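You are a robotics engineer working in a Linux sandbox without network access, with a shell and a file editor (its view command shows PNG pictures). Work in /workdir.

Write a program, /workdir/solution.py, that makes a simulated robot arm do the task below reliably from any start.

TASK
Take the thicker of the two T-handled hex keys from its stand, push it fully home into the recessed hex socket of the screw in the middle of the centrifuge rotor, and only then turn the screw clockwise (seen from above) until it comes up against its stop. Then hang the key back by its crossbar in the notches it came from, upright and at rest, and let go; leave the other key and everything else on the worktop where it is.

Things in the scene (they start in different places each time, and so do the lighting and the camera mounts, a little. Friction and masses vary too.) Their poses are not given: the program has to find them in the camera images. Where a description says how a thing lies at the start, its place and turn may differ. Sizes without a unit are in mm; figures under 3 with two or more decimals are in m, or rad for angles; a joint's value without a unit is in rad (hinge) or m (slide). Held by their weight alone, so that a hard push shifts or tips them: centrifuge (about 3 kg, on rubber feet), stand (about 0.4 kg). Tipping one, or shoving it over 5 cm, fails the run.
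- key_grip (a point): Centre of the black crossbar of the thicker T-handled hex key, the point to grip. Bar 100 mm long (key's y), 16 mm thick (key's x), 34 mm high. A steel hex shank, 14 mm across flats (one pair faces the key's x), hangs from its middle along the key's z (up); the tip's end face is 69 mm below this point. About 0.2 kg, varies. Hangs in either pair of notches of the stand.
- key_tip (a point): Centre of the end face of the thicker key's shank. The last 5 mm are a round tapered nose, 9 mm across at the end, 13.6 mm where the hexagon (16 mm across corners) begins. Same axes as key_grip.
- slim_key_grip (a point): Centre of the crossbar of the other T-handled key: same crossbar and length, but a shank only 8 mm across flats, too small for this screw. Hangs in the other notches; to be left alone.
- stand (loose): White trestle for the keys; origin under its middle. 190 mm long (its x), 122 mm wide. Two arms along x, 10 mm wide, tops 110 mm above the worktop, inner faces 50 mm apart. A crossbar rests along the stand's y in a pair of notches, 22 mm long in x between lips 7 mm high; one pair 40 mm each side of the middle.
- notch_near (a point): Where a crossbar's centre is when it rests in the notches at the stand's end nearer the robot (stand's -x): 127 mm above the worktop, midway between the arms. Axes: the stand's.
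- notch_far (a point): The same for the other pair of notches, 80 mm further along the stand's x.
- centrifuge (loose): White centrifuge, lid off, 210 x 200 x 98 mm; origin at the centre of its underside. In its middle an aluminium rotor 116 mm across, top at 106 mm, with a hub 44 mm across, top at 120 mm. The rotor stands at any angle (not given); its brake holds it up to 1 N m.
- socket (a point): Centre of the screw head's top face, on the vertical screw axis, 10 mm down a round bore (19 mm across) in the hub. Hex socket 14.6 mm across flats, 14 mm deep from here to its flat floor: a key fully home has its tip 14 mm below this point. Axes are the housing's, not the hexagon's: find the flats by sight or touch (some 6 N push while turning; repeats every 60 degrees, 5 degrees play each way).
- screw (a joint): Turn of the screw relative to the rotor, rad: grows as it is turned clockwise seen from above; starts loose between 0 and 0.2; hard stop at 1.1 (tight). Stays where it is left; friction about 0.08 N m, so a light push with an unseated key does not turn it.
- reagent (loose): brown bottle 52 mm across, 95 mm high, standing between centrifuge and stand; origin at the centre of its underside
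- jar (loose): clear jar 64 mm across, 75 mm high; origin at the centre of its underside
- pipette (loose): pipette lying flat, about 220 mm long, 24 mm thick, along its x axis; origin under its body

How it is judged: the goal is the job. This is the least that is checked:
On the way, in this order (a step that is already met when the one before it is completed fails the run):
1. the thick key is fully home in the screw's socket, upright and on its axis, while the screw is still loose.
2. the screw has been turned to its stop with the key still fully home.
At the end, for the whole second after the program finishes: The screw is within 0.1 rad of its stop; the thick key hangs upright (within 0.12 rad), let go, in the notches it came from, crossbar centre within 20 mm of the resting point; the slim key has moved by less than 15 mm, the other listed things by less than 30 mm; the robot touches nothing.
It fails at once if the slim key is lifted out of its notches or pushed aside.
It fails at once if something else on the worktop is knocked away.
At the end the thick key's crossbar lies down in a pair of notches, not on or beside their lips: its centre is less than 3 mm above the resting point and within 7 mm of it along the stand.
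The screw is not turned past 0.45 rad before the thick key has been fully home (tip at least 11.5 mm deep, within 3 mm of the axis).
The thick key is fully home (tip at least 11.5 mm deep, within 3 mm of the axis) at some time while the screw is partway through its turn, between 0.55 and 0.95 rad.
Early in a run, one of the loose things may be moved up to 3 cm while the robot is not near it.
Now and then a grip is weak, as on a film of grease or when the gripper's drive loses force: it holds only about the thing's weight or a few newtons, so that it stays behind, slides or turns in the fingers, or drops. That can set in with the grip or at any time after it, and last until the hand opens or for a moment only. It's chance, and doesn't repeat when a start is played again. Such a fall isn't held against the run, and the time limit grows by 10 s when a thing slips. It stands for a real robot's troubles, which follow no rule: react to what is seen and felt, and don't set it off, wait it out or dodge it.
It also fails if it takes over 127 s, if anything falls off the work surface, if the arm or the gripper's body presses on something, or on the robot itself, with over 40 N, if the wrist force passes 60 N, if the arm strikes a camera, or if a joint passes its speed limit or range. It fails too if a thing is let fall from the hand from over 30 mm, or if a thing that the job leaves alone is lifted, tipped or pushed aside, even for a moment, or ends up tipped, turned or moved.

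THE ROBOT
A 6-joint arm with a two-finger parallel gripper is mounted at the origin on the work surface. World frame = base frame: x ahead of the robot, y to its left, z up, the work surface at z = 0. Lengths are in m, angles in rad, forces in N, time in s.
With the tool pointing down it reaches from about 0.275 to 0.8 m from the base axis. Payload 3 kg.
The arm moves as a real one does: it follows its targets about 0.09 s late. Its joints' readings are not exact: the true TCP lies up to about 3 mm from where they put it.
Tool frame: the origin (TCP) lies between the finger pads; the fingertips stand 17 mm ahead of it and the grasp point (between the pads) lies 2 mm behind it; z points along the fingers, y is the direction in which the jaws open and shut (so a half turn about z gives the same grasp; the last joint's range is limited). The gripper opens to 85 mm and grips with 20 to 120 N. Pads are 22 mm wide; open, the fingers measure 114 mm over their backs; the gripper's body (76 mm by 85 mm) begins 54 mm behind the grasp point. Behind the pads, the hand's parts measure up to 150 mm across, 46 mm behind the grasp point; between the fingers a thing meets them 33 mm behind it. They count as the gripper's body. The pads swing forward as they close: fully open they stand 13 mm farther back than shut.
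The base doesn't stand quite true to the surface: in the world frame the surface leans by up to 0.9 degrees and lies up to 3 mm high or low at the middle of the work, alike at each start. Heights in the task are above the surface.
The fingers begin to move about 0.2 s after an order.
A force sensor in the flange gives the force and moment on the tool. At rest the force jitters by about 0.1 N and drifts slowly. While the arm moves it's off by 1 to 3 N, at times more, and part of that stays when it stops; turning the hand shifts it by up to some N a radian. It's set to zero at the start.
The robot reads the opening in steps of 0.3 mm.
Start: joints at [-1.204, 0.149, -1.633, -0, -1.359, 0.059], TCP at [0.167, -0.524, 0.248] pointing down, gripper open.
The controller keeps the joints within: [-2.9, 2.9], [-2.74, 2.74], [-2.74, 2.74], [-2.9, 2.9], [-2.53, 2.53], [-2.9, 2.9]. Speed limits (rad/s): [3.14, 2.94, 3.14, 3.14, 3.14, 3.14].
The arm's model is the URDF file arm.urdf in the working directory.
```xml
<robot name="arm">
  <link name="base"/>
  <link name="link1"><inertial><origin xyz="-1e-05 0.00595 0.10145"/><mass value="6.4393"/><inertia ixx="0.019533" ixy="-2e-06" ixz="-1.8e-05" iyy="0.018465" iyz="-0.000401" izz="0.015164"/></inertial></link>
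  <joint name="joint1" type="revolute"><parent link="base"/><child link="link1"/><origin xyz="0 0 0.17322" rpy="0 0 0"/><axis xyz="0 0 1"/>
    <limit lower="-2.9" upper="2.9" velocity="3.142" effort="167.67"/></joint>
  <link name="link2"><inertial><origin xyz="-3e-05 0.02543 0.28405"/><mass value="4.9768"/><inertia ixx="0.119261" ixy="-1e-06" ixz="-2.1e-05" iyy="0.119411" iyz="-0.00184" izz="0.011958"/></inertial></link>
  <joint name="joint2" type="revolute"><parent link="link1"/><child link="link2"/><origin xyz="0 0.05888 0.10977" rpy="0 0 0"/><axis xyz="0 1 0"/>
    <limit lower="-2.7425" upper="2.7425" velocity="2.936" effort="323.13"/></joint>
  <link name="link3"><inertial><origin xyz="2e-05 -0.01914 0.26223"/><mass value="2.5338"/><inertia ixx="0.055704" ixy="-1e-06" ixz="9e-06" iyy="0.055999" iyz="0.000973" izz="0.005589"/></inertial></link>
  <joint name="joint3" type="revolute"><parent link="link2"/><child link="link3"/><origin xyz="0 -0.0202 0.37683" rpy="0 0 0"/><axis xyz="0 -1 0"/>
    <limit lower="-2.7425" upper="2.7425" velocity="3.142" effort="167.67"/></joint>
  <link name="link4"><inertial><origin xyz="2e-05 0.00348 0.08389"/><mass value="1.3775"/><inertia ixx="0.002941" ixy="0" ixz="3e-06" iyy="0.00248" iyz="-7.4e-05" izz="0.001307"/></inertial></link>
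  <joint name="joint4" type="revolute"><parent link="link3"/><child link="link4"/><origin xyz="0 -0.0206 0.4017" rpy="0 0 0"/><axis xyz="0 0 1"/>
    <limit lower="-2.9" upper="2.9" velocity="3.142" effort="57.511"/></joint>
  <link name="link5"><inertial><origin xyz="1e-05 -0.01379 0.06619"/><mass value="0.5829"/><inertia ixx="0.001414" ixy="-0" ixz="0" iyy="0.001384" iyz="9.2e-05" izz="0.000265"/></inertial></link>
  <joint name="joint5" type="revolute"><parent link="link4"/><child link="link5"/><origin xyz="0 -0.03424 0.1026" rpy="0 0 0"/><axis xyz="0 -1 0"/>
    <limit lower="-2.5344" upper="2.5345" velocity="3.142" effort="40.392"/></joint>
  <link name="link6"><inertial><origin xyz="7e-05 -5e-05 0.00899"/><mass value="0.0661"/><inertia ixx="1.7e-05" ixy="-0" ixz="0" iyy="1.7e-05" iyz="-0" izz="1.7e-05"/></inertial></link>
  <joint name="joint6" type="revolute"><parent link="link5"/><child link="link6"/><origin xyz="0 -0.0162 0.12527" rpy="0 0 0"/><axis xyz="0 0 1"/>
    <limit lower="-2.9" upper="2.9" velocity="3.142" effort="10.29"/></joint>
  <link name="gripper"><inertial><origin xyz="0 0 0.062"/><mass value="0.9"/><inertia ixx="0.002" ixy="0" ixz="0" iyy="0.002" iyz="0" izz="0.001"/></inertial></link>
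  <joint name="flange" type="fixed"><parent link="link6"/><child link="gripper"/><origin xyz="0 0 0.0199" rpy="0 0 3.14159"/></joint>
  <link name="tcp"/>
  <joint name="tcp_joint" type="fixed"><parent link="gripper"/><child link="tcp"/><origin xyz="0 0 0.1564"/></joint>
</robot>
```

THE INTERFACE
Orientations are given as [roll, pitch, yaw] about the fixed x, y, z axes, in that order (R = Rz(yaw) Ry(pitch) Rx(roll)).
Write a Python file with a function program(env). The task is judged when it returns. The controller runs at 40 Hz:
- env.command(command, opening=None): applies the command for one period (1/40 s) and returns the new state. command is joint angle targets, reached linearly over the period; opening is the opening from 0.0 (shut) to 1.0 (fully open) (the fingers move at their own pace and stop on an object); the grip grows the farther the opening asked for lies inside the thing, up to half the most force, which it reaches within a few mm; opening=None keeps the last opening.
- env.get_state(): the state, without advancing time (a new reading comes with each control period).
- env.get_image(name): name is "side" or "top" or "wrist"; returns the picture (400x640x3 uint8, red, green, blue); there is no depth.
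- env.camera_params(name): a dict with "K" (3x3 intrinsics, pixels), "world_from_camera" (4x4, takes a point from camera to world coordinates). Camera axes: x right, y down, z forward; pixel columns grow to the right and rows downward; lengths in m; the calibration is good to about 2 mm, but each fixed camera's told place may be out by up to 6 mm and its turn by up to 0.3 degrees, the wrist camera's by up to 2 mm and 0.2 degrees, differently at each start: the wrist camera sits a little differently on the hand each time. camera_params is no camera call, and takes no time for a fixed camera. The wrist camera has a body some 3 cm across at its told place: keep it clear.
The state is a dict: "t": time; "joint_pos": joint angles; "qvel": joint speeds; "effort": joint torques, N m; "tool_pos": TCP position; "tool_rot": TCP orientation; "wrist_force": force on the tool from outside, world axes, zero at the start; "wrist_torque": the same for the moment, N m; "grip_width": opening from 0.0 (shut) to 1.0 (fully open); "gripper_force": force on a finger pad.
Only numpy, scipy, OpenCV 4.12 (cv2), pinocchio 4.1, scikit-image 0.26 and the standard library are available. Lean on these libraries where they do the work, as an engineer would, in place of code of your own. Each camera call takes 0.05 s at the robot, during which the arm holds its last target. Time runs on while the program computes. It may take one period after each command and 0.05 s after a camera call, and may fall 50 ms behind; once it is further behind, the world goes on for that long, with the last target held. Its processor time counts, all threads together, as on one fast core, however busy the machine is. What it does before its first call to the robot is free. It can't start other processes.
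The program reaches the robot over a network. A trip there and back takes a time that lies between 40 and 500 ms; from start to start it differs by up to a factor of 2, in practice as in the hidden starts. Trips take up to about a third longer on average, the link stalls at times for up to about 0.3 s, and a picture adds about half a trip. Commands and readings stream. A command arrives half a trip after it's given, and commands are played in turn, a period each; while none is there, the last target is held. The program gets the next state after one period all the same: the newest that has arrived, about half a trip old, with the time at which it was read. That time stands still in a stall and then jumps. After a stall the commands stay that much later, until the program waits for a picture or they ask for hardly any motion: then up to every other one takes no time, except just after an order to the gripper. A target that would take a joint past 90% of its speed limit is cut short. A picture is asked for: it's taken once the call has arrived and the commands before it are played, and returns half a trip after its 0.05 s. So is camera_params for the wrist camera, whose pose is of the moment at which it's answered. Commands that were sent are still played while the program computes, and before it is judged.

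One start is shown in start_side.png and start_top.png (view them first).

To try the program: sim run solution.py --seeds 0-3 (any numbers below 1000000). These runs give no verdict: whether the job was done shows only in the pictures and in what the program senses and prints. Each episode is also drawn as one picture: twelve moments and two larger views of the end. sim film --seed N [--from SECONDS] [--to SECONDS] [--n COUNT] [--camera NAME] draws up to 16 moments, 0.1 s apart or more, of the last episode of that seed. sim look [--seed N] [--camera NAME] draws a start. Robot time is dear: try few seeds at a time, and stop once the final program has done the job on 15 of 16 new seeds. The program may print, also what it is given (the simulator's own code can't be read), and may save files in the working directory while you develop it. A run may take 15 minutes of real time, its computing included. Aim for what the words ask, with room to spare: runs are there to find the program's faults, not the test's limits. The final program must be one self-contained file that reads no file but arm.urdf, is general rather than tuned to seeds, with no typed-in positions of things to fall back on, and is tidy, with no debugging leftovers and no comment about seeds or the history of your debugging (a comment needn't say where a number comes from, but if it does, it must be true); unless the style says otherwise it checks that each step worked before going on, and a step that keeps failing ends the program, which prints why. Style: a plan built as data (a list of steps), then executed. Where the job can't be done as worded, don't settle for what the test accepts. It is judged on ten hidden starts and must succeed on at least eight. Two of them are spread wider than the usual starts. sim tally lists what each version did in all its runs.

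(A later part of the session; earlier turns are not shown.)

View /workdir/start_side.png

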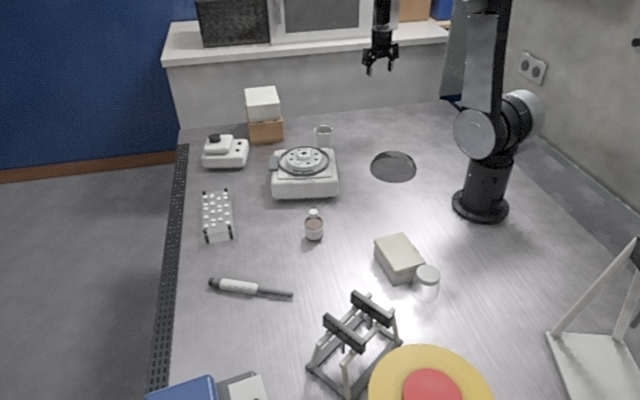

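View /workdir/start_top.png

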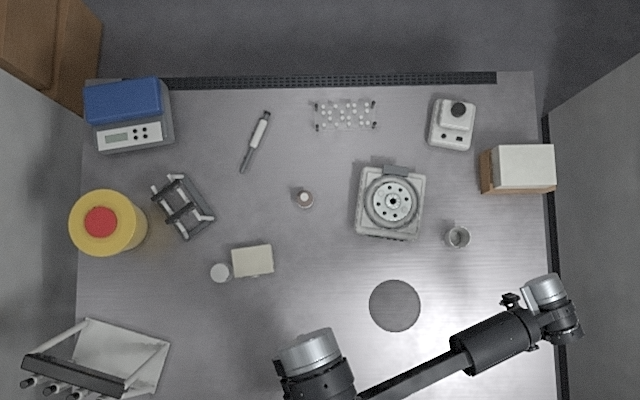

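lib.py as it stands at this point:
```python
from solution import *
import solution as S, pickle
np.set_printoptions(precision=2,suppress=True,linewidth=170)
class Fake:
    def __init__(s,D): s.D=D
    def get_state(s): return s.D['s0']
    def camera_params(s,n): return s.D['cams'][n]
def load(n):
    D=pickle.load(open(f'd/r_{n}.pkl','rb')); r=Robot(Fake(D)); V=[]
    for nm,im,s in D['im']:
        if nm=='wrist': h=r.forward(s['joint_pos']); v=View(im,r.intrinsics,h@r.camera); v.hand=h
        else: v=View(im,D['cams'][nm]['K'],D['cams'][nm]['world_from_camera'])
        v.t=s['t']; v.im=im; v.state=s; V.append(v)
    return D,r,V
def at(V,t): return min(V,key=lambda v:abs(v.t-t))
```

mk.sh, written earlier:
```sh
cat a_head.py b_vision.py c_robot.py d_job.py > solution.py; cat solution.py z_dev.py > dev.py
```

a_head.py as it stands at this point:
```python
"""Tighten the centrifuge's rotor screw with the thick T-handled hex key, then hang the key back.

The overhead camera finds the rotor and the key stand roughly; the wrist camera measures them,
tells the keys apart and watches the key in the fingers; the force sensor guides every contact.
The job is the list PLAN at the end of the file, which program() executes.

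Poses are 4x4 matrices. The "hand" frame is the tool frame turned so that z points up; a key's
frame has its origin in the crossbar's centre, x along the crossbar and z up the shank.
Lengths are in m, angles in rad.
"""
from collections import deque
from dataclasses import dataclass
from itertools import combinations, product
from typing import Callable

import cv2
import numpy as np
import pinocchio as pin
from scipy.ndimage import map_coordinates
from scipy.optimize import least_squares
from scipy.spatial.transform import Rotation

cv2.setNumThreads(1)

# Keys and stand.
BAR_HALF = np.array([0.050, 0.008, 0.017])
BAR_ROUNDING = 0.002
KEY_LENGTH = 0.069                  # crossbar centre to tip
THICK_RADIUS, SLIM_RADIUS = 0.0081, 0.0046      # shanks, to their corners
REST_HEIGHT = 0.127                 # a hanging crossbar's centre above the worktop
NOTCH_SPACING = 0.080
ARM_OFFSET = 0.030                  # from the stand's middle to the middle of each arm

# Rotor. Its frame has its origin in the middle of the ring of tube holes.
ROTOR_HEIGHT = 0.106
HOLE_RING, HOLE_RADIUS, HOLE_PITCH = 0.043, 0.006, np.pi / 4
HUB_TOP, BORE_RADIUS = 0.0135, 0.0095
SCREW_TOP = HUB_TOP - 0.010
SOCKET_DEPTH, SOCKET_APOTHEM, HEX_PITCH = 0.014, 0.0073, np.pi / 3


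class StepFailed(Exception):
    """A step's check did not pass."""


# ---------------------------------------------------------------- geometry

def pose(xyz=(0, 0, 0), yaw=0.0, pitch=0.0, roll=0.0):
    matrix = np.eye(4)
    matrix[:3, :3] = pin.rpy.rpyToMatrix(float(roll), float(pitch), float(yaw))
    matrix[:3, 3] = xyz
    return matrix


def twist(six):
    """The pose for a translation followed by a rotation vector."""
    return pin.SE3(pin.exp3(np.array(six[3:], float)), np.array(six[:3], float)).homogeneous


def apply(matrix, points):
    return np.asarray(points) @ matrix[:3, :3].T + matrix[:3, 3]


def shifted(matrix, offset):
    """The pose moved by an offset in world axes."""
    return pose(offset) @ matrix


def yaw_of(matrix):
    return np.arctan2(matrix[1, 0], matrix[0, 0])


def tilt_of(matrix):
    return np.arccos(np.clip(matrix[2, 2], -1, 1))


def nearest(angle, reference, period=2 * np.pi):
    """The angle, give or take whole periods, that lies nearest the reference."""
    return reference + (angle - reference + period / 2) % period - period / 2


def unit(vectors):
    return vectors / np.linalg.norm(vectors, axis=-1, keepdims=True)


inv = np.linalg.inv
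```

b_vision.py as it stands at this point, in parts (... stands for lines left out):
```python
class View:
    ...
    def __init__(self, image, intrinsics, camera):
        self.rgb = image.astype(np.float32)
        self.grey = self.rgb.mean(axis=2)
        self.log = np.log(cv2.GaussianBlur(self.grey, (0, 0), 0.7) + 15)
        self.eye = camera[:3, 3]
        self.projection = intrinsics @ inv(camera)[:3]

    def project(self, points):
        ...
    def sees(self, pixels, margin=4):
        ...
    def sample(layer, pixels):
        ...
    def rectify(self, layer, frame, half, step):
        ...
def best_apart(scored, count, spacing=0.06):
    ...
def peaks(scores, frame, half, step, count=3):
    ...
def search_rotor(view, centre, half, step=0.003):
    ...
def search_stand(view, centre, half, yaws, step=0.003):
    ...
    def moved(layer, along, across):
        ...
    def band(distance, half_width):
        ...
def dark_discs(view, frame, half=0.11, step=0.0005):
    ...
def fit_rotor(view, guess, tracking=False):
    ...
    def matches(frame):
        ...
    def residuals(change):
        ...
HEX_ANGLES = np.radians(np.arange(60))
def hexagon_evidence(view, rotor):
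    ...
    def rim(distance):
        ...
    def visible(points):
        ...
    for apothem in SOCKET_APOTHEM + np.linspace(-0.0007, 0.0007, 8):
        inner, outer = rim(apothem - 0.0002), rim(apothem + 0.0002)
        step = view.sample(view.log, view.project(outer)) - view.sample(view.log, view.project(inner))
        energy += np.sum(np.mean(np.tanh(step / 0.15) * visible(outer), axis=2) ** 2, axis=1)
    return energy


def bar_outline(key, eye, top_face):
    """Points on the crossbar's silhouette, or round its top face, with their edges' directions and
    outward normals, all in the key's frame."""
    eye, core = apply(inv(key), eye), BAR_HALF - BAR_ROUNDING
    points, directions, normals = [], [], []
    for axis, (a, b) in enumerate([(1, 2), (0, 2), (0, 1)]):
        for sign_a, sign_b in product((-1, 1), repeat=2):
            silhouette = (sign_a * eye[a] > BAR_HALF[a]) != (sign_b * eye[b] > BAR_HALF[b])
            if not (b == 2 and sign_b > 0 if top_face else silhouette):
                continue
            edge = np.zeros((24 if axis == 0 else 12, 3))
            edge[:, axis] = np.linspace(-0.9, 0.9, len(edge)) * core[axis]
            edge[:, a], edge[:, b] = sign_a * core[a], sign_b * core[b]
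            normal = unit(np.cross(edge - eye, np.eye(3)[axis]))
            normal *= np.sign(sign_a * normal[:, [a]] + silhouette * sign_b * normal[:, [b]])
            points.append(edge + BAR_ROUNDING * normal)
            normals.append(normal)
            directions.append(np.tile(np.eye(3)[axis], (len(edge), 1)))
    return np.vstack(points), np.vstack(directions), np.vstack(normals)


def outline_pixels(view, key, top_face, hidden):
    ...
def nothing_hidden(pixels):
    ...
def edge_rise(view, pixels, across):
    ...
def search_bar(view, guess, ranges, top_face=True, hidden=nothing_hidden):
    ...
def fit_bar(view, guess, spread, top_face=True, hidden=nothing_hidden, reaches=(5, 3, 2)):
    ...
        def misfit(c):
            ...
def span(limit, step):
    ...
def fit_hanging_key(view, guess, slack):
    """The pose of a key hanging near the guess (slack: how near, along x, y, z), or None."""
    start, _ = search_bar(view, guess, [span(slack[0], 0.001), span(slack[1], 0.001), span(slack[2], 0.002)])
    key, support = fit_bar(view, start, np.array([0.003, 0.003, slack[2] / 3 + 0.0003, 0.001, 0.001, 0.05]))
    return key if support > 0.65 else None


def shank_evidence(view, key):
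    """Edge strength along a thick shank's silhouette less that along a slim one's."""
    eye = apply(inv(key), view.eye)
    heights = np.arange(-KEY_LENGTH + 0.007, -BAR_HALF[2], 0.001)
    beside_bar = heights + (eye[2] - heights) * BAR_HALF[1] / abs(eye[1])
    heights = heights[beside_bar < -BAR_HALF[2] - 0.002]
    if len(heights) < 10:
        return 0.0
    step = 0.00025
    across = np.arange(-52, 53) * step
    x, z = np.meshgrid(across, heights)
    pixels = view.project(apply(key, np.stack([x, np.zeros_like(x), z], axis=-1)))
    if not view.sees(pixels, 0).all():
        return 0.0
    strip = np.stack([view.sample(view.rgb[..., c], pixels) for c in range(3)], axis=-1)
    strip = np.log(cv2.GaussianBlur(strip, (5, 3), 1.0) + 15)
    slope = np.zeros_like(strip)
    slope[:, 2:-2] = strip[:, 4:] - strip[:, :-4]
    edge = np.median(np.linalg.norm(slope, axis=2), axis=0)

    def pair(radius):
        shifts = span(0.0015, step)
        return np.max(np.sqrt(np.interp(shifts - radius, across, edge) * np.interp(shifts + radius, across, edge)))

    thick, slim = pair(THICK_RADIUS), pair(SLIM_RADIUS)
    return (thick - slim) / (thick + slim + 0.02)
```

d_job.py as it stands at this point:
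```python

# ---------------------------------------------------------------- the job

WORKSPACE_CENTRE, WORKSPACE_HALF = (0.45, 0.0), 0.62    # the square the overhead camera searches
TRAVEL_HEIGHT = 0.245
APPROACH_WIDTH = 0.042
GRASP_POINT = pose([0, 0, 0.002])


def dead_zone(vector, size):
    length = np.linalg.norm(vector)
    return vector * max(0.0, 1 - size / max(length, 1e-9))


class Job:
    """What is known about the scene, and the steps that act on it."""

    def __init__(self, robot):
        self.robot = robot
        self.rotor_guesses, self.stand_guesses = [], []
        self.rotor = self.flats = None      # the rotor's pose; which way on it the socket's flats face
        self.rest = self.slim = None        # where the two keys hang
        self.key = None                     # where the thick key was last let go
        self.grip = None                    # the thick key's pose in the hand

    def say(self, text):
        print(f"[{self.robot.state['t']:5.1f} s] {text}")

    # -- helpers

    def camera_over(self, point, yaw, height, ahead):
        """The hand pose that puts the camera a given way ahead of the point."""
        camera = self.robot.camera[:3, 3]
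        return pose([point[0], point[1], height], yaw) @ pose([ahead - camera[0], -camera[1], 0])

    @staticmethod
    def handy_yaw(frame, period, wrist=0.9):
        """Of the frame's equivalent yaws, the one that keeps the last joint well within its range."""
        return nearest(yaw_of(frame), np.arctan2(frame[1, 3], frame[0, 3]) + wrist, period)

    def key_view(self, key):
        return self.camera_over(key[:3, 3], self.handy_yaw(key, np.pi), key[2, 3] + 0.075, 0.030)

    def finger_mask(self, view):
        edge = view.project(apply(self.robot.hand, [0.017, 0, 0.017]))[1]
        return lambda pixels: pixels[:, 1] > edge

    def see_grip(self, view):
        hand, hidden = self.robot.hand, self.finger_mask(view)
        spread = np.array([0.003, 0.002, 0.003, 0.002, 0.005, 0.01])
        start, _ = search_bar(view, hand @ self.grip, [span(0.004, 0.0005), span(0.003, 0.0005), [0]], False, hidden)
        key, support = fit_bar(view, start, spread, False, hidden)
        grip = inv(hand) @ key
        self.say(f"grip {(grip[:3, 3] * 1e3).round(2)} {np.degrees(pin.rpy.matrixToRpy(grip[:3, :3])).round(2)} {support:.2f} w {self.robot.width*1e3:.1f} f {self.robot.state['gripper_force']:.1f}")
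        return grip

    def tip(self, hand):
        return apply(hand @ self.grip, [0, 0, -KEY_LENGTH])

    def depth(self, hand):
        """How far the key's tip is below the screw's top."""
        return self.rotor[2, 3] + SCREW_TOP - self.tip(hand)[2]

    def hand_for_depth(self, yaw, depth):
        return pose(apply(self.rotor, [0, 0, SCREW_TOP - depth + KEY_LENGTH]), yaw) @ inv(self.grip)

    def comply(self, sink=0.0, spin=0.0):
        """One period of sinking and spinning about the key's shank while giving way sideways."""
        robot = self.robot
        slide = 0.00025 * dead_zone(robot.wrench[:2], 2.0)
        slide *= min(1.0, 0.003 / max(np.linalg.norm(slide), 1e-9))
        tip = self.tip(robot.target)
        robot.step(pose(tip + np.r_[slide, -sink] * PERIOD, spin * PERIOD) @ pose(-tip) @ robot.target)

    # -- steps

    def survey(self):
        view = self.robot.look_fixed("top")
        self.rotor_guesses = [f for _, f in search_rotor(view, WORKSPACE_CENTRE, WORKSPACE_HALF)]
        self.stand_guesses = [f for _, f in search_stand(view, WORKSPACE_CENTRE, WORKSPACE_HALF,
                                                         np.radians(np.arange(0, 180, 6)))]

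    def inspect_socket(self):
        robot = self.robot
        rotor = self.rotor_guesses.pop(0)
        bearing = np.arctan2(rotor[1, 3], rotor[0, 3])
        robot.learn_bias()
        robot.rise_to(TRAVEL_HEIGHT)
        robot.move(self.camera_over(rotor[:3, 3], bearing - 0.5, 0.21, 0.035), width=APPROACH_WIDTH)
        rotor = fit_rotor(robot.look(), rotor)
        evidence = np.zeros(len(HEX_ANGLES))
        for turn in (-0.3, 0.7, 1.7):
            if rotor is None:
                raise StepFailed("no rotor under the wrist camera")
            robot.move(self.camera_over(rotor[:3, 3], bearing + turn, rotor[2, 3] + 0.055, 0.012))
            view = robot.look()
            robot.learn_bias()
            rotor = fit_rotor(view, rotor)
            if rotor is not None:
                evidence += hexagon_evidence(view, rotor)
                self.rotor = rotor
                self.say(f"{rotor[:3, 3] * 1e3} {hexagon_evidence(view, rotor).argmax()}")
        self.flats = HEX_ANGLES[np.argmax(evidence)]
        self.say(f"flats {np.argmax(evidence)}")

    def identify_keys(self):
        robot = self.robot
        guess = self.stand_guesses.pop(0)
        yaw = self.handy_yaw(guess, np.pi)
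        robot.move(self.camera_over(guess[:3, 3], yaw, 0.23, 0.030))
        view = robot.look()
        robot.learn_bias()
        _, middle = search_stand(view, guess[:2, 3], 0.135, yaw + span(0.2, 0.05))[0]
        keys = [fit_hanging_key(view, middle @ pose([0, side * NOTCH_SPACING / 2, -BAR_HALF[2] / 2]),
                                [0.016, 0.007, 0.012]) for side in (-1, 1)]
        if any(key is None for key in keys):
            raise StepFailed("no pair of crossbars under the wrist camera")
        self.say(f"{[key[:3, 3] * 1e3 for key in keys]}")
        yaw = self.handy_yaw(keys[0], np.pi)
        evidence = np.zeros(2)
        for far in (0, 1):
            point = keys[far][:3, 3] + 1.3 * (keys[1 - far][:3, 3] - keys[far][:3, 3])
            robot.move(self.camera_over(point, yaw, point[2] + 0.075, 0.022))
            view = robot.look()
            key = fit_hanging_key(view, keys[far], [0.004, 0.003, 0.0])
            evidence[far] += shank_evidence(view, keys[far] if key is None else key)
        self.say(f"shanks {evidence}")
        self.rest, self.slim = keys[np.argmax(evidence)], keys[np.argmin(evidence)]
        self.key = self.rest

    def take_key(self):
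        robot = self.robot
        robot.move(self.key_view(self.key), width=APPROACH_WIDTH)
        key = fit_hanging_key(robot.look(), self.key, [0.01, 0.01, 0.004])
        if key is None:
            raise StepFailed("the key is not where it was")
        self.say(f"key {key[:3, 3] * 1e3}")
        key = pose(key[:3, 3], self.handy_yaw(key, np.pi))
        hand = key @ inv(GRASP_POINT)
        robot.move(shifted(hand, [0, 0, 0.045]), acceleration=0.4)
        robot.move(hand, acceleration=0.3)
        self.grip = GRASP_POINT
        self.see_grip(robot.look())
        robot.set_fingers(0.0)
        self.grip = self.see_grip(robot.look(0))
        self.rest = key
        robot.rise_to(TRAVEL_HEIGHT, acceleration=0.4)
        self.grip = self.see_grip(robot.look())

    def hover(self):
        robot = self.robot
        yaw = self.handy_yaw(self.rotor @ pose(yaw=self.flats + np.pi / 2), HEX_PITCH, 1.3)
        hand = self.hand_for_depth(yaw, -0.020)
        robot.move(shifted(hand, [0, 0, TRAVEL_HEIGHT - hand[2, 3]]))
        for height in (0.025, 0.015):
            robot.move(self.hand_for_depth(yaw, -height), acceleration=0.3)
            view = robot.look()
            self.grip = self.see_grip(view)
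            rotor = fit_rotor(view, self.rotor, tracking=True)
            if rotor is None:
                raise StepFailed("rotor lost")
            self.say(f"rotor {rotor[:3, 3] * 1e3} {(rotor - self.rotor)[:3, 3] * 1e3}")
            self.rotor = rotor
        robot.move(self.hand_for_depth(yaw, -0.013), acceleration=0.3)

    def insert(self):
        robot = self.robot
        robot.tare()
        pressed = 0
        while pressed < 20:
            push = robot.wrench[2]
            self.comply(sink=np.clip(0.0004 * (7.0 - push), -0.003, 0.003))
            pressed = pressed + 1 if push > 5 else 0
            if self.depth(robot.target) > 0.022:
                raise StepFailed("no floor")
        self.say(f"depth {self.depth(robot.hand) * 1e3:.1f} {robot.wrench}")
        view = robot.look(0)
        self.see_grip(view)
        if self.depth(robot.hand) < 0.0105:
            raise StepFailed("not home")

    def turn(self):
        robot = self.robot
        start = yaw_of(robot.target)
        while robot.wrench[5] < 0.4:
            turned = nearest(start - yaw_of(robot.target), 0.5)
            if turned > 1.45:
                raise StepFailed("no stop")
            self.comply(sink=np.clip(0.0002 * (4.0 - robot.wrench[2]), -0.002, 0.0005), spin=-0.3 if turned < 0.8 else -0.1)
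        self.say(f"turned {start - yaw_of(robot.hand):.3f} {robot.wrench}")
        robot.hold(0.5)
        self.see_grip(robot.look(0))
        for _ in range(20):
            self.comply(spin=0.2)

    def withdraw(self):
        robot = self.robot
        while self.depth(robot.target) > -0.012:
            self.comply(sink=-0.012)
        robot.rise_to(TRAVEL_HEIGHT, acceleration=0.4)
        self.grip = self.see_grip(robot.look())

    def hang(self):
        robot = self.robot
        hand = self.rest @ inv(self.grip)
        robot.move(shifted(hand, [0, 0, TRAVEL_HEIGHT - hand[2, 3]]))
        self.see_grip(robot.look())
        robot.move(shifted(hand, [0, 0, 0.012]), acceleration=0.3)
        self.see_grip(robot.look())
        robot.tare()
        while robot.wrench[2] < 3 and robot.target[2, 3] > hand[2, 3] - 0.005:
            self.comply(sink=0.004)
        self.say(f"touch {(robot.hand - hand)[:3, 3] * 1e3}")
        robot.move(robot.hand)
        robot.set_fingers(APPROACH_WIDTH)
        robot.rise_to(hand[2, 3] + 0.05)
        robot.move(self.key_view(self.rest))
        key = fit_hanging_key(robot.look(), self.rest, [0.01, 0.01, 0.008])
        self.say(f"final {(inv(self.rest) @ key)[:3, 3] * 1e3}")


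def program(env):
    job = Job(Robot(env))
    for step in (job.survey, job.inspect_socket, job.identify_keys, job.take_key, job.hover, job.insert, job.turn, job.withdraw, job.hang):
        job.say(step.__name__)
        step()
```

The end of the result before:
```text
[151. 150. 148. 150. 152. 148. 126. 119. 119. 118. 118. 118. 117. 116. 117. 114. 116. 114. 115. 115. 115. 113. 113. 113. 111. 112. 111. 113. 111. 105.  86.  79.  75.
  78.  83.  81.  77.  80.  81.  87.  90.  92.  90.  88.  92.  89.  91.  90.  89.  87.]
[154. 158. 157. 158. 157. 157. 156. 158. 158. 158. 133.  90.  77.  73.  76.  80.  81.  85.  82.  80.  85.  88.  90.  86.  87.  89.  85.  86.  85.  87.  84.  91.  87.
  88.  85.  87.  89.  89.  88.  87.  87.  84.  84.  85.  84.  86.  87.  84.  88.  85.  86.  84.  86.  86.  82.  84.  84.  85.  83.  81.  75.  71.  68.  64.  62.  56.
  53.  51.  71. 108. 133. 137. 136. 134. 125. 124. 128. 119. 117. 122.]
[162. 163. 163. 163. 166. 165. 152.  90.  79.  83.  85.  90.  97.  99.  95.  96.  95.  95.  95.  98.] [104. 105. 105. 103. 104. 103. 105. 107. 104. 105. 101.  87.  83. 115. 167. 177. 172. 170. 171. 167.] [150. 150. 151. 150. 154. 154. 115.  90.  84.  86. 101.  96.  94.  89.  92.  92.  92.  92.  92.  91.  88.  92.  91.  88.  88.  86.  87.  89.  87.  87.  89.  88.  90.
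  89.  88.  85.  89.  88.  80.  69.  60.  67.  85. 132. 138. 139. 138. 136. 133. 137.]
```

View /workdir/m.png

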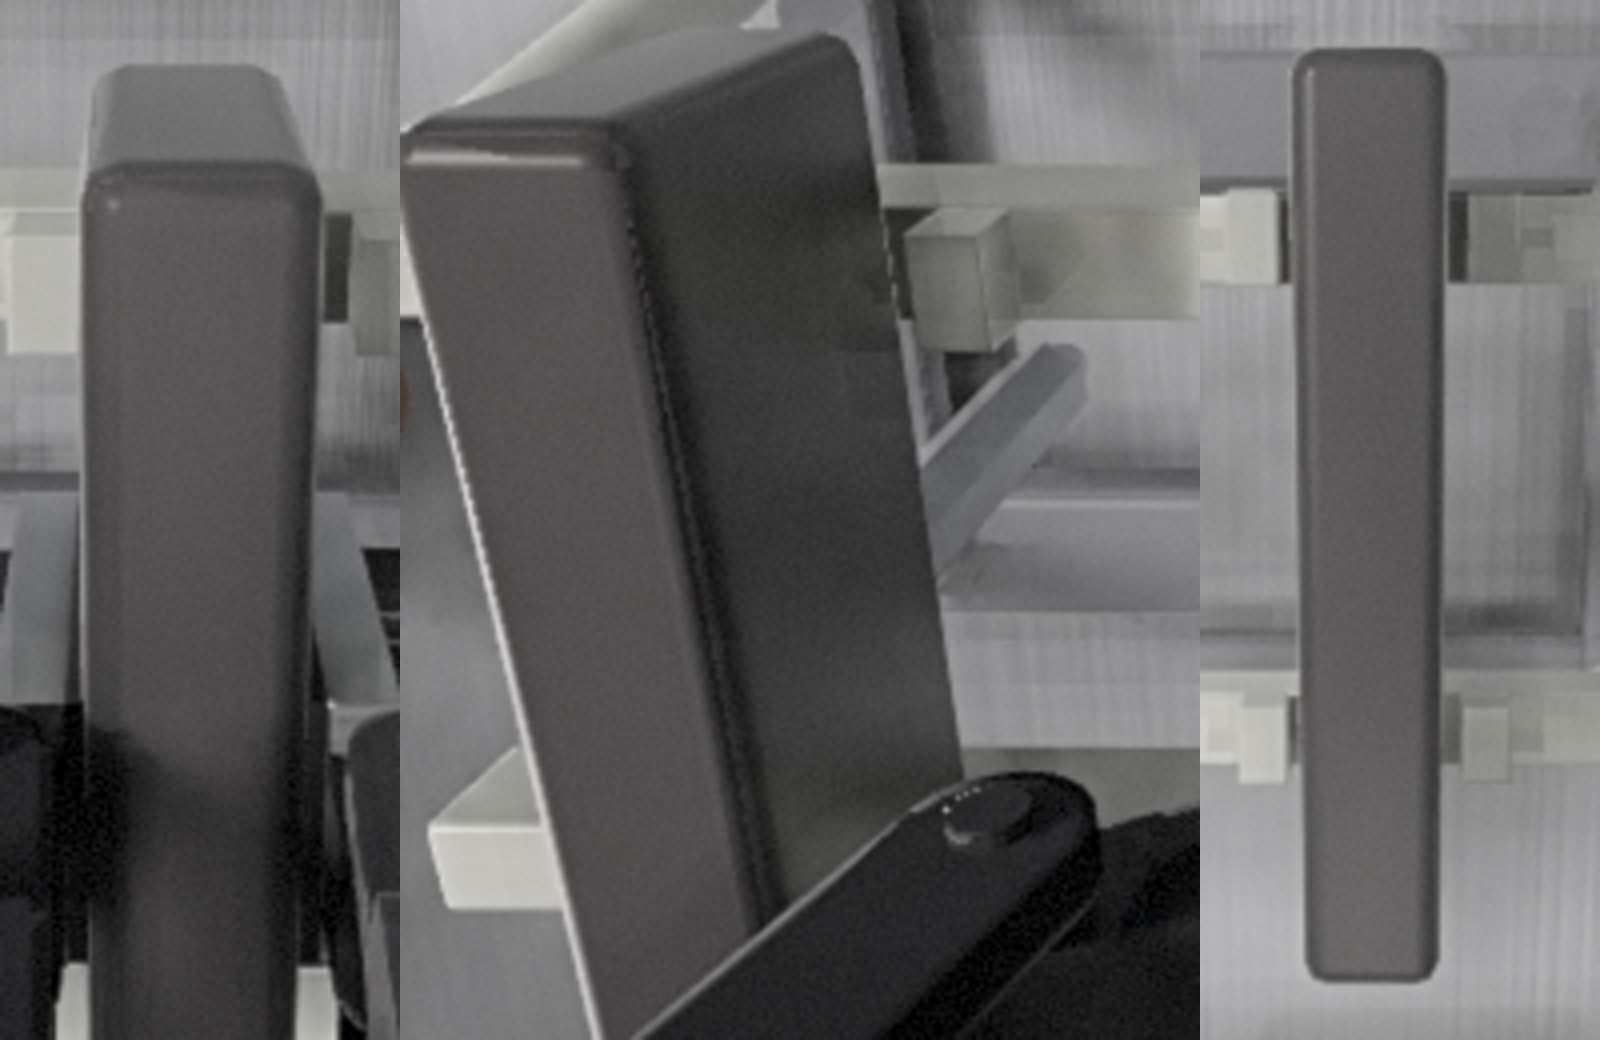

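```bash
cd /workdir; python - <<'E'
s=open('a_head.py').read()
s=s.replace("""BAR_HALF = np.array([0.050, 0.008, 0.017])
BAR_ROUNDING = 0.002""","""BAR_HALF = np.array([0.0497, 0.0077, 0.0167])   # the crossbar as it shows in pictures
BAR_ROUNDING = 0.003""");open('a_head.py','w').write(s)
s=open('b_vision.py').read()
a=s.index("def bar_outline"); b=s.index("def shank_evidence")
s=s[:a]+'''def bar_outline(view, key, hidden=None):
    """The visible rim of the crossbar's top face: key-frame points, pixels, outward pixel normals."""
    eye, core = apply(inv(key), view.eye), BAR_HALF - BAR_ROUNDING
    points, directions, normals = [], [], []
    for (along, out), side in product([(0, 1), (1, 0)], (-1, 1)):
        edge = np.tile(side * core * np.eye(3)[out] + [0, 0, core[2]], (12 if along else 24, 1))
        edge[:, along] = np.linspace(-0.95, 0.95, len(edge)) * core[along]
        normal = unit(np.cross(edge - eye, np.eye(3)[along]))
        normal *= np.sign(side * normal[:, [out]])
        faces_camera = side * eye[out] > BAR_HALF[out]      # then the dark rim ends part way round
        points.append(edge + BAR_ROUNDING * (0.8 if faces_camera else 1.0) * normal)
        normals.append(normal)
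        directions.append(np.tile(np.eye(3)[along], (len(edge), 1)))
    points, directions, normals = np.vstack(points), np.vstack(directions), np.vstack(normals)
    pixels = view.project(apply(key, points))
    across = unit(view.project(apply(key, points + 1e-4 * directions)) - pixels)[:, ::-1] * [1, -1]
    outward = view.project(apply(key, points + 1e-4 * normals)) - pixels
    across *= np.sign(np.sum(across * outward, axis=1, keepdims=True))
    keep = view.sees(pixels) & (True if hidden is None else ~hidden(pixels))
    return points[keep], pixels[keep], across[keep]


def edge_rise(view, layer, pixels, across):
    """How much brighter the layer is just outside the pixels than just inside."""
    return view.sample(layer, pixels + across) - view.sample(layer, pixels - across)


def span(limit, step):
    return np.arange(-limit, limit + step / 2, step)


def search_bar(view, guess, ranges, hidden=None):
    """The best match to the crossbar's outline over a grid of shifts of the guess, and its score."""
    points, _, across = bar_outline(view, guess, hidden)
    if len(points) < 12:
        return guess, 0.0
    shifts = np.array(list(product(*ranges)))
    pixels = view.project(apply(guess, points + shifts[:, None]))
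    scores = np.mean(np.tanh(edge_rise(view, view.log, pixels, 1.5 * across) / 0.3), axis=1)
    return guess @ pose(shifts[np.argmax(scores)]), scores.max()


def fit_bar(view, guess, spread, hidden=None):
    """Fit the crossbar's outline; spread is how far each of the guess's six freedoms may be off.

    Returns the key's pose and the share of the outline that lies on an edge in the picture.
    """
    change, support = np.zeros(6), 0.0
    for reach in (5, 3, 2):
        points, pixels, across = bar_outline(view, guess @ twist(change * spread), hidden)
        if len(points) < 12:
            return guess, 0.0
        offsets = span(reach, 0.125)
        line = pixels[:, None] + offsets[:, None] * across[:, None]
        rise = edge_rise(view, view.smooth, line, 0.7 * across[:, None])
        edges = pixels + offsets[np.argmax(rise * (1 - 0.3 * (offsets / reach) ** 2), axis=1), None] * across
        strength = edge_rise(view, view.log, edges, across)
        weights = np.clip(strength / 0.25, 0, 1)

        def misfit(c):
            return np.sum((view.project(apply(guess @ twist(c * spread), points)) - edges) * across, axis=1)

        change = least_squares(lambda c: np.r_[weights * misfit(c), 0.7 * c], change,
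                               loss="soft_l1", f_scale=0.5, max_nfev=12).x
        support = np.mean((np.abs(misfit(change)) < 1.2) & (strength > 0.06))
    return guess @ twist(change * spread), support


def fit_hanging_key(view, guess, slack):
    """The pose of a key hanging near the guess (slack: how near, along x, y, z), or None."""
    ranges = [span(slack[0], 0.001), span(slack[1], 0.0007), span(slack[2], 0.003)]
    start, _ = max((search_bar(view, guess @ pose(yaw=yaw), ranges) for yaw in span(0.04, 0.02)),
                   key=lambda found: found[1])
    key, support = fit_bar(view, start, np.array([0.003, 0.003, slack[2] / 3 + 0.0003, 0.001, 0.001, 0.05]))
    return key if support > 0.65 else None


'''+s[b:]
s=s.replace("        self.log = np.log(cv2.GaussianBlur(self.grey, (0, 0), 0.7) + 15)","        self.smooth = cv2.GaussianBlur(self.grey, (0, 0), 0.7)\n        self.log = np.log(self.smooth + 15)")
open('b_vision.py','w').write(s)
s=open('d_job.py').read()
s=s.replace(", [0]], False, hidden)",", span(0.004, 0.001)], hidden)").replace("spread, False, hidden","spread, hidden").replace("0.002, 0.005, 0.01]","0.002, 0.002, 0.01]")
s=s.replace("slide = 0.00025 * dead_zone(robot.wrench[:2], 2.0)","moment = robot.wrench[3:]\n        slide = 0.0005 * dead_zone(np.array([-moment[1], moment[0]]) / 0.228, 0.25)")
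s=s.replace("1.3 * (keys","1.45 * (keys").replace("point[2] + 0.075, 0.022","point[2] + 0.068, 0.035")
s=s.replace('''            key = fit_hanging_key(view, keys[far], [0.004, 0.003, 0.0])
            evidence[far] += shank_evidence(view, keys[far] if key is None else key)''','''            near = fit_hanging_key(view, keys[1 - far], [0.004, 0.003, 0.0])
            drift = np.zeros(3) if near is None else (near - keys[1 - far])[:3, 3]
            evidence[far] += shank_evidence(view, shifted(keys[far], drift))
            self.say(f"drift {drift*1e3}")''')
s=s.replace("key[2, 3] + 0.075, 0.030","key[2, 3] + 0.075, 0.038").replace("0.23, 0.030","0.24, 0.040")
a=s.index("        pressed = 0"); b=s.index('        self.say(f"depth')
s=s[:a]+'''        yaw, pressed, sweep = yaw_of(robot.target), 0, [-0.12, 0.15, -0.55, 0.55]
        while True:
            push, depth = robot.wrench[2], self.depth(robot.hand)
            pressed = pressed + 1 if push > 4 else 0
            if pressed > 12 and depth > 0.0105:
                break
            if depth > 0.022 or not sweep:
                raise StepFailed("no floor")
            spin = 0.0
            if pressed > 20:
                to_go = nearest(yaw + sweep[0] - yaw_of(robot.target), 0.0)
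                spin = 0.15 * np.sign(to_go)
                if abs(to_go) < 0.005:
                    sweep.pop(0)
            self.comply(np.clip(0.0006 * (7.0 - push), 0, 0.004), spin)
        self.say(f"swept {yaw_of(robot.target)-yaw:.2f} {sweep}")
'''+s[b:]
s=s.replace("np.clip(0.0002 * (4.0 - robot.wrench[2]), -0.002, 0.0005)","np.clip(0.0002 * (3.0 - robot.wrench[2]), 0, 0.0005)")
open('d_job.py','w').write(s)
E
sh mk.sh; cat > t10.py <<'E'
from lib import *
for n,t in [('0136',13.9),('2650',13.1)]:
    D,r,V=load(n); j=Job(r); g=search_stand(V[0],WORKSPACE_CENTRE,WORKSPACE_HALF,np.radians(np.arange(0,180,6)))[0][1]; v=at(V,t)
    sc,m=search_stand(v,g[:2,3],.135,j.handy_yaw(g,np.pi)+span(.2,.05))[0]; print(sc,m[:3,3]*1e3,yaw_of(m))
    K=[fit_hanging_key(v,m@pose([0,s*.04,-.008]),[.016,.007,.012]) for s in (-1,1)]; print([None if k is None else (k[:3,3]*1e3,yaw_of(k)) for k in K])
for t in (14.9,16.7,17.9): print([None if (k:=fit_hanging_key(at(V,t),q,[.004,.004,.003])) is None else k[:3,3]*1e3 for q in K])
j.grip=GRASP_POINT
for v in V:
    if v.t>20: r.state=v.state; j.see_grip(v)
E
python t10.py
```

```text
0.5872939 [627.12 218.25 135.35] 1.206637061435917
[(array([661.27, 204.47, 126.04]), np.float64(1.2640702813546592)), (array([587.17, 235.46, 126.77]), np.float64(1.2675798325182472))]
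0.5861348 [575.   205.   135.35] 1.5707963267948963
[(array([612.77, 203.62, 125.26]), np.float64(1.5843017641581638)), (array([534.23, 206.78, 130.73]), np.float64(1.5866070723365926))]
[None, array([530.97, 208.3 , 135.04])]
[array([613.75, 203.87, 130.12]), array([536.26, 205.19, 131.46])]
[array([612.74, 204.  , 124.82]), array([535.4 , 207.53, 131.16])]
[ 20.4 s] grip [-0.77 -0.72  4.56] [-0.   -0.   -0.17] 1.00 w 42.1 f 0.0
[ 21.9 s] grip [-0.75  1.29  4.74] [-0.   -0.    0.47] 1.00 w 15.3 f 59.6
[ 24.0 s] grip [-0.54  1.46  5.48] [ 0.   -0.    0.05] 1.00 w 15.3 f 58.5
[ 27.6 s] grip [-0.58  1.39  5.39] [-0.   -0.    0.25] 1.00 w 15.3 f 58.6
[ 28.8 s] grip [-0.59  1.38  5.36] [-0.   -0.    0.25] 1.00 w 15.3 f 58.6
[ 41.6 s] grip [-0.7   1.39  4.89] [-0.   -0.    0.19] 1.00 w 15.3 f 60.1
```

```bash
cd /workdir; cat >> t10.py <<'E'
out=[]
for t in (13.1,17.9):
  v=at(V,t); im=cv2.resize(v.im,None,fx=4,fy=4,interpolation=cv2.INTER_CUBIC)
  for k in K:
    for p in bar_outline(v,fit_hanging_key(v,k,[.004,.004,.003]))[1]: cv2.circle(im,tuple(np.round(p*4+1.5).astype(int)),2,(255,0,0),-1)
  out.append(im[:1050,800:1800] if t<14 else im[:1050,300:1300])
cv2.imwrite('m.png',np.hstack(out)[...,::-1])
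E
python t10.py >/dev/null
```

View /workdir/m.png

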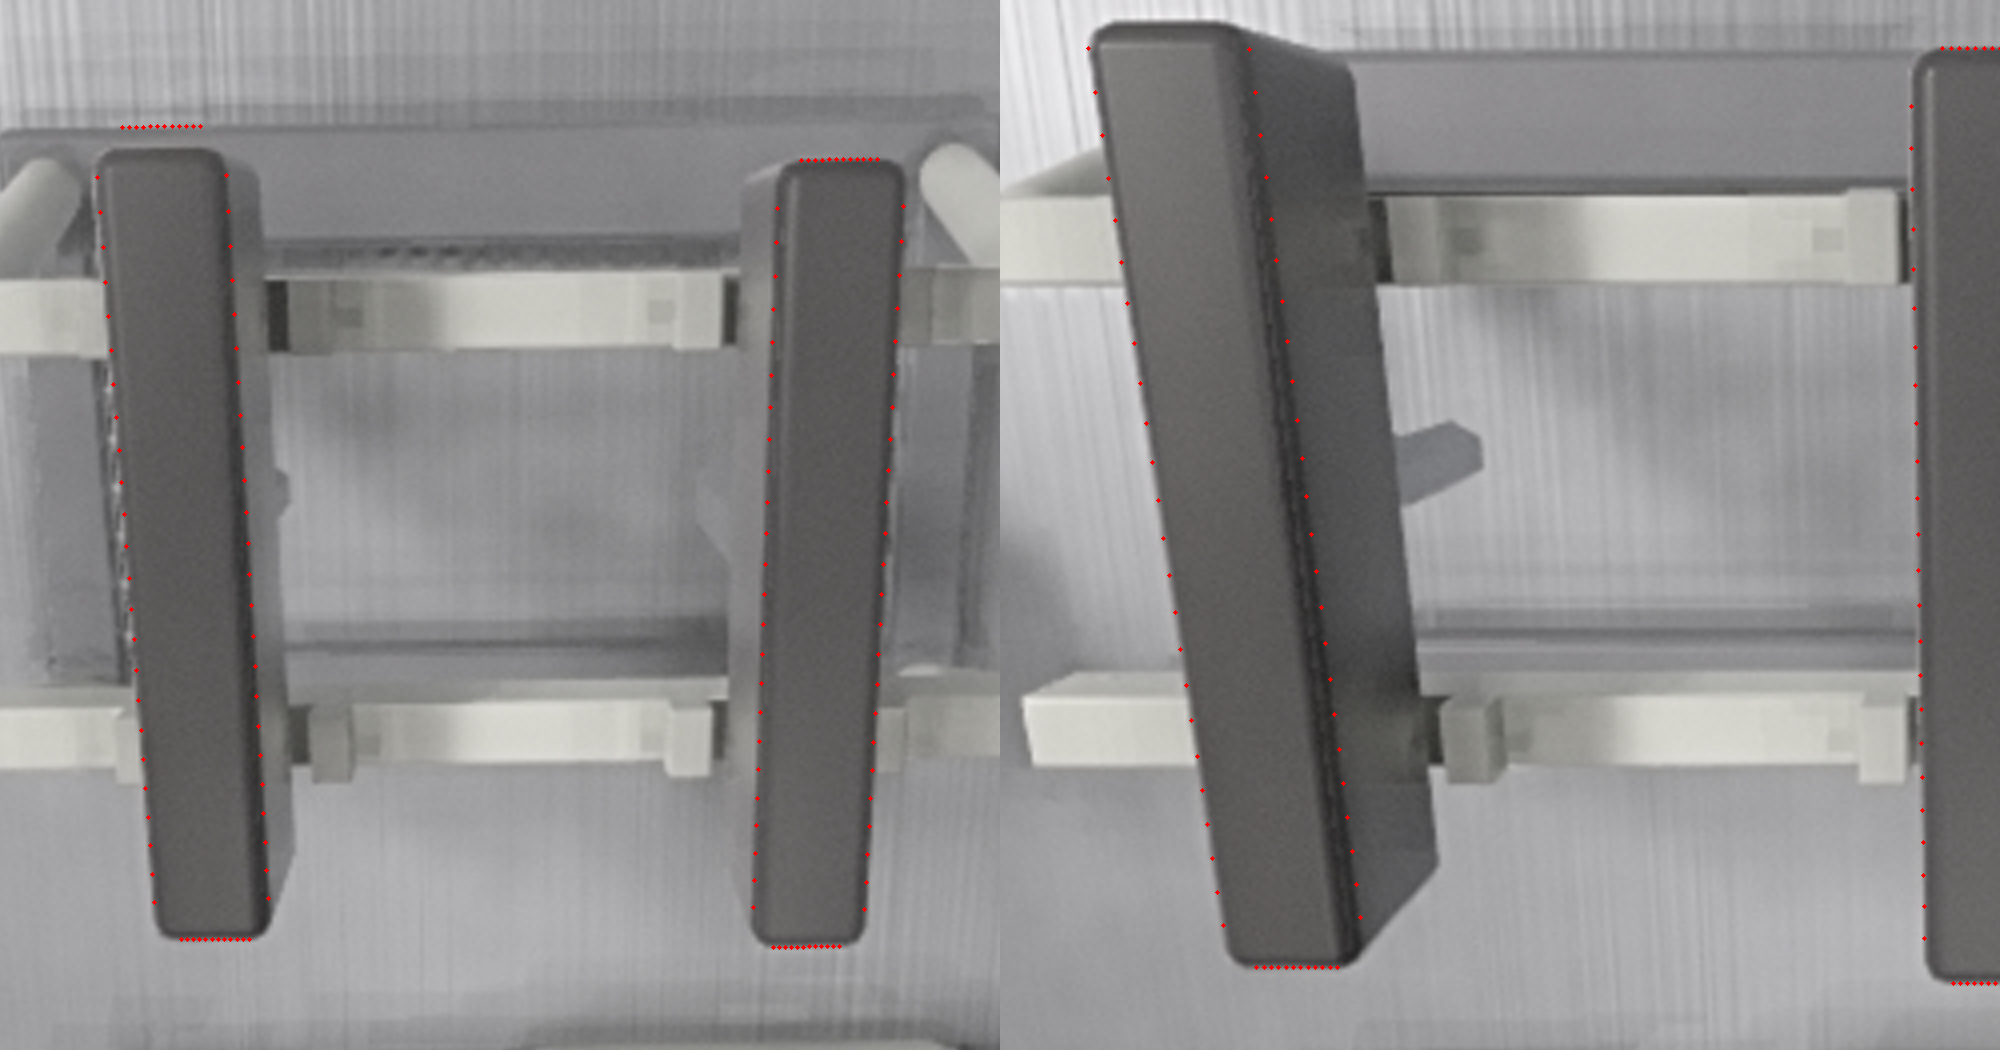

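```bash
cd /workdir; python - <<'E'
s=open('b_vision.py').read()
s=s.replace('''    scores = np.mean(np.tanh(edge_rise(view, view.log, pixels, 1.5 * across) / 0.3), axis=1)
''','''    inside, outside = view.sample(view.log, pixels - 1.5 * across), view.sample(view.log, pixels + 1.5 * across)
    inside = np.maximum(inside, 2 * inside - np.median(inside, axis=1, keepdims=True))    # the bar is evenly dark
    scores = np.mean(np.tanh((outside - inside) / 0.4), axis=1)
''')
a=s.index("def fit_hanging_key"); b=s.index("def shank_evidence")
s=s[:a]+'''def best_fit(view, starts, spread, hidden=None):
    """Refine the most promising (pose, score) starts; the best resulting pose, or None."""
    fits = [fit_bar(view, start, spread, hidden) for start, _ in sorted(starts, key=lambda s: -s[1])[:4]]
    return max((key for key, support in fits if support > 0.65), default=None,
               key=lambda key: search_bar(view, key, [[0]] * 3, hidden)[1])


def fit_hanging_key(view, guess, slack):
    """The pose of a key hanging near the guess (slack: how near, along x, y, z), or None."""
    across = [span(slack[0], 0.001), span(slack[1], 0.0007)]
    starts = [search_bar(view, guess @ pose(yaw=yaw), across + [[z]])
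              for yaw, z in product(span(0.04, 0.02), span(slack[2], 0.002))]
    return best_fit(view, starts, np.array([0.003, 0.003, slack[2] / 3 + 0.0003, 0.001, 0.001, 0.05]))


'''+s[b:]
open('b_vision.py','w').write(s)
E
sh mk.sh; python t10.py; sim run dev.py --seeds 0-3
```

```text
0.5872939 [627.12 218.25 135.35] 1.206637061435917
[(array([661.27, 204.47, 126.05]), np.float64(1.2641583362957454)), (array([587.17, 235.46, 126.78]), np.float64(1.2675705840978038))]
0.5861348 [575.   205.   135.35] 1.5707963267948963
[(array([612.76, 203.62, 125.3 ]), np.float64(1.5844657084641964)), (array([533.46, 204.81, 125.9 ]), np.float64(1.5855991579942839))]
[None, array([531.  , 208.23, 134.81])]
[array([613.74, 203.85, 130.08]), array([534.92, 204.3 , 129.21])]
[array([612.75, 204.01, 124.78]), array([533.07, 205.26, 125.96])]
[ 20.4 s] grip [-0.77 -0.72  4.56] [-0.   -0.   -0.17] 1.00 w 42.1 f 0.0
[ 21.9 s] grip [-0.75  1.29  4.74] [-0.   -0.    0.47] 1.00 w 15.3 f 59.6
[ 24.0 s] grip [-0.54  1.46  5.48] [ 0.   -0.    0.05] 1.00 w 15.3 f 58.5
[ 27.6 s] grip [-0.57  1.4   5.42] [-0.   -0.    0.22] 1.00 w 15.3 f 58.6
[ 28.8 s] grip [-0.56  1.37  5.47] [-0.   -0.    0.27] 1.00 w 15.3 f 58.6
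[ 41.6 s] grip [-0.7   1.39  4.89] [-0.   -0.    0.19] 1.00 w 15.3 f 60.1
seed 0: ran (51.93 s, 1.32 s of it while the program computed)
  peaks (forces smoothed over 0.04 s; joint_speed as a share of its limit): {'wrist_N': 45.29, 'joint_speed': 0.54}
  printed:
    [  0.0 s] survey
    [  0.0 s] inspect_socket
    [  5.8 s] [ 523.52 -316.8    99.76] 34
    [  7.9 s] [ 522.88 -320.43   98.9 ] 34
    [ 10.1 s] [ 524.64 -319.53   99.42] 36
    [ 10.1 s] flats 35
    [ 10.1 s] identify_keys
    [ 14.1 s] [array([661.45, 204.66, 126.29]), array([587.35, 235.55, 126.97])]
    [ 16.5 s] drift [-0.87 -0.01 -0.31]
    [ 18.4 s] drift [ 0.29 -1.07 -0.08]
    [ 18.4 s] shanks [ 0.53 -0.83]
    [ 18.4 s] take_key
    [ 19.9 s] key [661.82 204.58 126.48]
    [ 22.8 s] grip [-0.17 -0.6   2.34] [0.   0.   0.05] 1.00 w 42.1 f 0.0
    [ 24.4 s] grip [-0.31 -0.57  1.78] [0.   0.   0.13] 1.00 w 15.3 f 60.2
    [ 26.5 s] grip [-0.04 -0.61  2.41] [ 0.   -0.    0.17] 1.00 w 15.3 f 59.0
    [ 26.5 s] hover
    [ 31.2 s] grip [ 0.16 -0.49  3.27] [-0.   -0.    0.17] 1.00 w 15.3 f 59.0
    [ 31.2 s] rotor [ 524.82 -319.77   99.34] [ 0.18 -0.24 -0.09]
    [ 32.6 s] grip [ 0.14 -0.51  3.44] [-0.   -0.01  0.24] 1.00 w 15.3 f 59.0
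    [ 32.6 s] rotor [ 524.41 -320.44   99.53] [-0.41 -0.67  0.19]
    [ 32.8 s] insert
    [ 40.4 s] swept 0.00 [-0.12, 0.15, -0.55, 0.55]
    [ 40.4 s] depth 11.9 [-5.62 -2.82 12.23 -0.71  1.35 -0.01]
    [ 41.0 s] grip [ 0.03 -0.66  3.01] [-0.   -0.01  0.42] 1.00 w 15.3 f 61.9
    [ 41.0 s] turn
    Traceback (most recent call last):
      File "/workdir/dev.py", line 759, in program
        try: _program(r)
             ~~~~~~~~^^^
      File "/workdir/dev.py", line 738, in program
        step()
        ~~~~^^
      File "/workdir/dev.py", line 700, in turn
        raise StepFailed("no stop")
    program.StepFailed: no stop
    
    d/r_0136.pkl
seed 1: ran (51.23 s, 1.27 s of it while the program computed)
  peaks (forces smoothed over 0.04 s; joint_speed as a share of its limit): {'wrist_N': 41.51, 'joint_speed': 0.54}
  printed:
    [  0.0 s] survey
    [  0.0 s] inspect_socket
    [  6.2 s] [ 533.22 -129.74  100.78] 21
    [  8.3 s] [ 534.   -129.86  102.09] 21
    [ 10.3 s] [ 532.34 -131.78  101.44] 22
    [ 10.3 s] flats 21
    [ 10.3 s] identify_keys
    [ 13.2 s] [array([612.83, 203.51, 124.71]), array([533.45, 204.77, 125.82])]
    [ 15.7 s] drift [-1.13 -0.02 -0.15]
    [ 17.6 s] drift [ 0.81 -1.54  1.04]
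    [ 17.6 s] shanks [-0.03 -0.52]
    [ 17.6 s] take_key
    [ 18.9 s] key [612.26 204.52 124.33]
    [ 21.6 s] grip [-1.44 -0.85  2.71] [-0.    0.   -0.16] 1.00 w 42.1 f 0.0
    [ 23.1 s] grip [-1.55  1.37  2.34] [-0.  -0.   0.3] 1.00 w 15.3 f 59.4
    [ 25.2 s] grip [-1.34  1.48  3.08] [-0. -0. -0.] 0.96 w 15.3 f 58.5
    [ 25.2 s] hover
    [ 28.8 s] grip [-1.34  1.47  3.17] [-0.   -0.    0.08] 1.00 w 15.3 f 58.5
    [ 28.8 s] rotor [ 532.59 -130.64  101.45] [0.25 1.14 0.02]
    [ 29.9 s] grip [-1.4   1.47  2.91] [ 0.   -0.01  0.08] 1.00 w 15.3 f 58.5
    [ 29.9 s] rotor [ 532.83 -129.65  101.47] [0.23 0.99 0.02]
    [ 30.1 s] insert
    [ 39.7 s] swept -0.05 [-0.12, 0.15, -0.55, 0.55]
    [ 39.7 s] depth 14.4 [ 1.06 11.9   8.66  2.74 -0.22  0.03]
    [ 40.4 s] grip [-1.64  1.38  2.39] [ 0.   -0.01  0.23] 1.00 w 15.3 f 60.4
    [ 40.4 s] turn
    Traceback (most recent call last):
      File "/workdir/dev.py", line 759, in program
        try: _program(r)
             ~~~~~~~~^^^
      File "/workdir/dev.py", line 738, in program
        step()
        ~~~~^^
      File "/workdir/dev.py", line 700, in turn
        raise StepFailed("no stop")
    program.StepFailed: no stop
    
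    d/r_2650.pkl
seed 2: ran (52.5 s, 1.28 s of it while the program computed)
  peaks (forces smoothed over 0.04 s; joint_speed as a share of its limit): {'wrist_N': 47.6, 'joint_speed': 0.53}
  printed:
    [  0.0 s] survey
    [  0.0 s] inspect_socket
    [  5.8 s] [ 538.8  -253.83   99.8 ] 13
    [  7.8 s] [ 538.3  -257.88   98.63] 13
    [ 10.0 s] [ 540.24 -256.92   99.41] 13
    [ 10.0 s] flats 13
    [ 10.0 s] identify_keys
    [ 13.8 s] [array([446.15, 259.44, 126.3 ]), array([376.13, 222.65, 124.7 ])]
    [ 16.2 s] drift [-0.88 -0.3   0.22]
    [ 18.2 s] drift [ 0.24 -0.27  0.06]
    [ 18.2 s] shanks [-0.59  0.25]
    [ 18.2 s] take_key
    [ 20.1 s] key [374.44 222.8  124.15]
    [ 22.8 s] grip [-1.44 -0.81  1.67] [ 0.    0.   -0.36] 1.00 w 42.1 f 0.0
    [ 24.3 s] grip [-1.7  -0.2   0.52] [ 0.   -0.   -0.09] 1.00 w 15.3 f 59.0
    [ 26.4 s] grip [-1.49 -0.17  1.56] [ 0.   -0.    0.02] 1.00 w 15.3 f 58.9
    [ 26.4 s] hover
    [ 31.0 s] grip [-1.39 -0.22  1.74] [ 0.  -0.   0.1] 1.00 w 15.3 f 58.9
    [ 31.0 s] rotor [ 539.98 -256.81   99.34] [-0.26  0.1  -0.07]
    [ 32.3 s] grip [-1.26 -0.23  2.47] [ 0.   -0.    0.25] 1.00 w 15.3 f 58.9
    [ 32.3 s] rotor [ 539.87 -256.8    99.43] [-0.11  0.02  0.09]
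    [ 32.5 s] insert
    [ 41.0 s] swept 0.00 [-0.12, 0.15, -0.55, 0.55]
    [ 41.0 s] depth 15.1 [ 0.87  8.7  11.66  2.03 -0.16  0.01]
    [ 41.5 s] grip [-1.45 -0.33  2.12] [ 0.   -0.01  0.33] 1.00 w 15.3 f 61.9
    [ 41.5 s] turn
    Traceback (most recent call last):
      File "/workdir/dev.py", line 759, in program
        try: _program(r)
             ~~~~~~~~^^^
      File "/workdir/dev.py", line 738, in program
        step()
        ~~~~^^
      File "/workdir/dev.py", line 700, in turn
        raise StepFailed("no stop")
    program.StepFailed: no stop
    
    d/r_4084.pkl
seed 3: ran (52.38 s, 1.33 s of it while the program computed)
  peaks (forces smoothed over 0.04 s; joint_speed as a share of its limit): {'wrist_N': 45.65, 'joint_speed': 0.53}
  printed:
    [  0.0 s] survey
    [  0.0 s] inspect_socket
    [  5.0 s] [ 548.59 -301.44   99.68] 30
    [  6.9 s] [ 548.22 -303.79  100.34] 29
    [  8.8 s] [ 548.49 -302.27   99.77] 32
    [  8.8 s] flats 30
    [  8.8 s] identify_keys
    [ 12.9 s] [array([586.06, 287.72, 127.3 ]), array([507.74, 297.02, 127.23])]
    [ 15.3 s] drift [-0.78  0.04  0.09]
    [ 17.0 s] drift [ 0.65 -0.69  0.15]
    [ 17.0 s] shanks [ 0.55 -0.41]
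    [ 17.0 s] take_key
    [ 18.2 s] key [586.45 288.06 127.39]
    [ 20.7 s] grip [ 0.05 -0.13  3.3 ] [ 0.    0.   -0.33] 1.00 w 42.1 f 0.0
    [ 21.9 s] grip [-0.28  0.21  1.89] [ 0.   -0.   -0.07] 1.00 w 15.3 f 60.1
    [ 23.8 s] grip [0.32 0.6  4.32] [ 0.  -0.  -0.3] 0.93 w 15.3 f 58.9
    [ 23.8 s] hover
    [ 28.5 s] grip [-2.52  0.18  3.34] [-0.   -0.   -0.08] 1.00 w 15.3 f 59.0
    [ 28.5 s] rotor [ 548.56 -302.16   99.81] [0.07 0.12 0.04]
    [ 29.5 s] grip [-2.55  0.07  3.36] [-0.   -0.    0.09] 1.00 w 15.3 f 59.0
    [ 29.5 s] rotor [ 548.85 -301.54   99.73] [ 0.29  0.61 -0.08]
    [ 29.7 s] insert
    [ 41.3 s] swept 0.08 [0.15, -0.55, 0.55]
    [ 41.3 s] depth 12.3 [-2.45  3.05 13.63  0.69  0.42 -0.  ]
    [ 41.7 s] grip [-2.87  0.03  2.38] [-0.01 -0.    0.11] 1.00 w 15.3 f 61.6
    [ 41.7 s] turn
    Traceback (most recent call last):
      File "/workdir/dev.py", line 759, in program
        try: _program(r)
             ~~~~~~~~^^^
      File "/workdir/dev.py", line 738, in program
        step()
        ~~~~^^
      File "/workdir/dev.py", line 700, in turn
        raise StepFailed("no stop")
    program.StepFailed: no stop
    
    d/r_7115.pkl
seed 0 drawn, picture: /workdir/pics/film_12_0.png
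seed 1 drawn, picture: /workdir/pics/film_12_1.png
seed 2 drawn, picture: /workdir/pics/film_12_2.png
seed 3 drawn, picture: /workdir/pics/film_12_3.png
4 run
```

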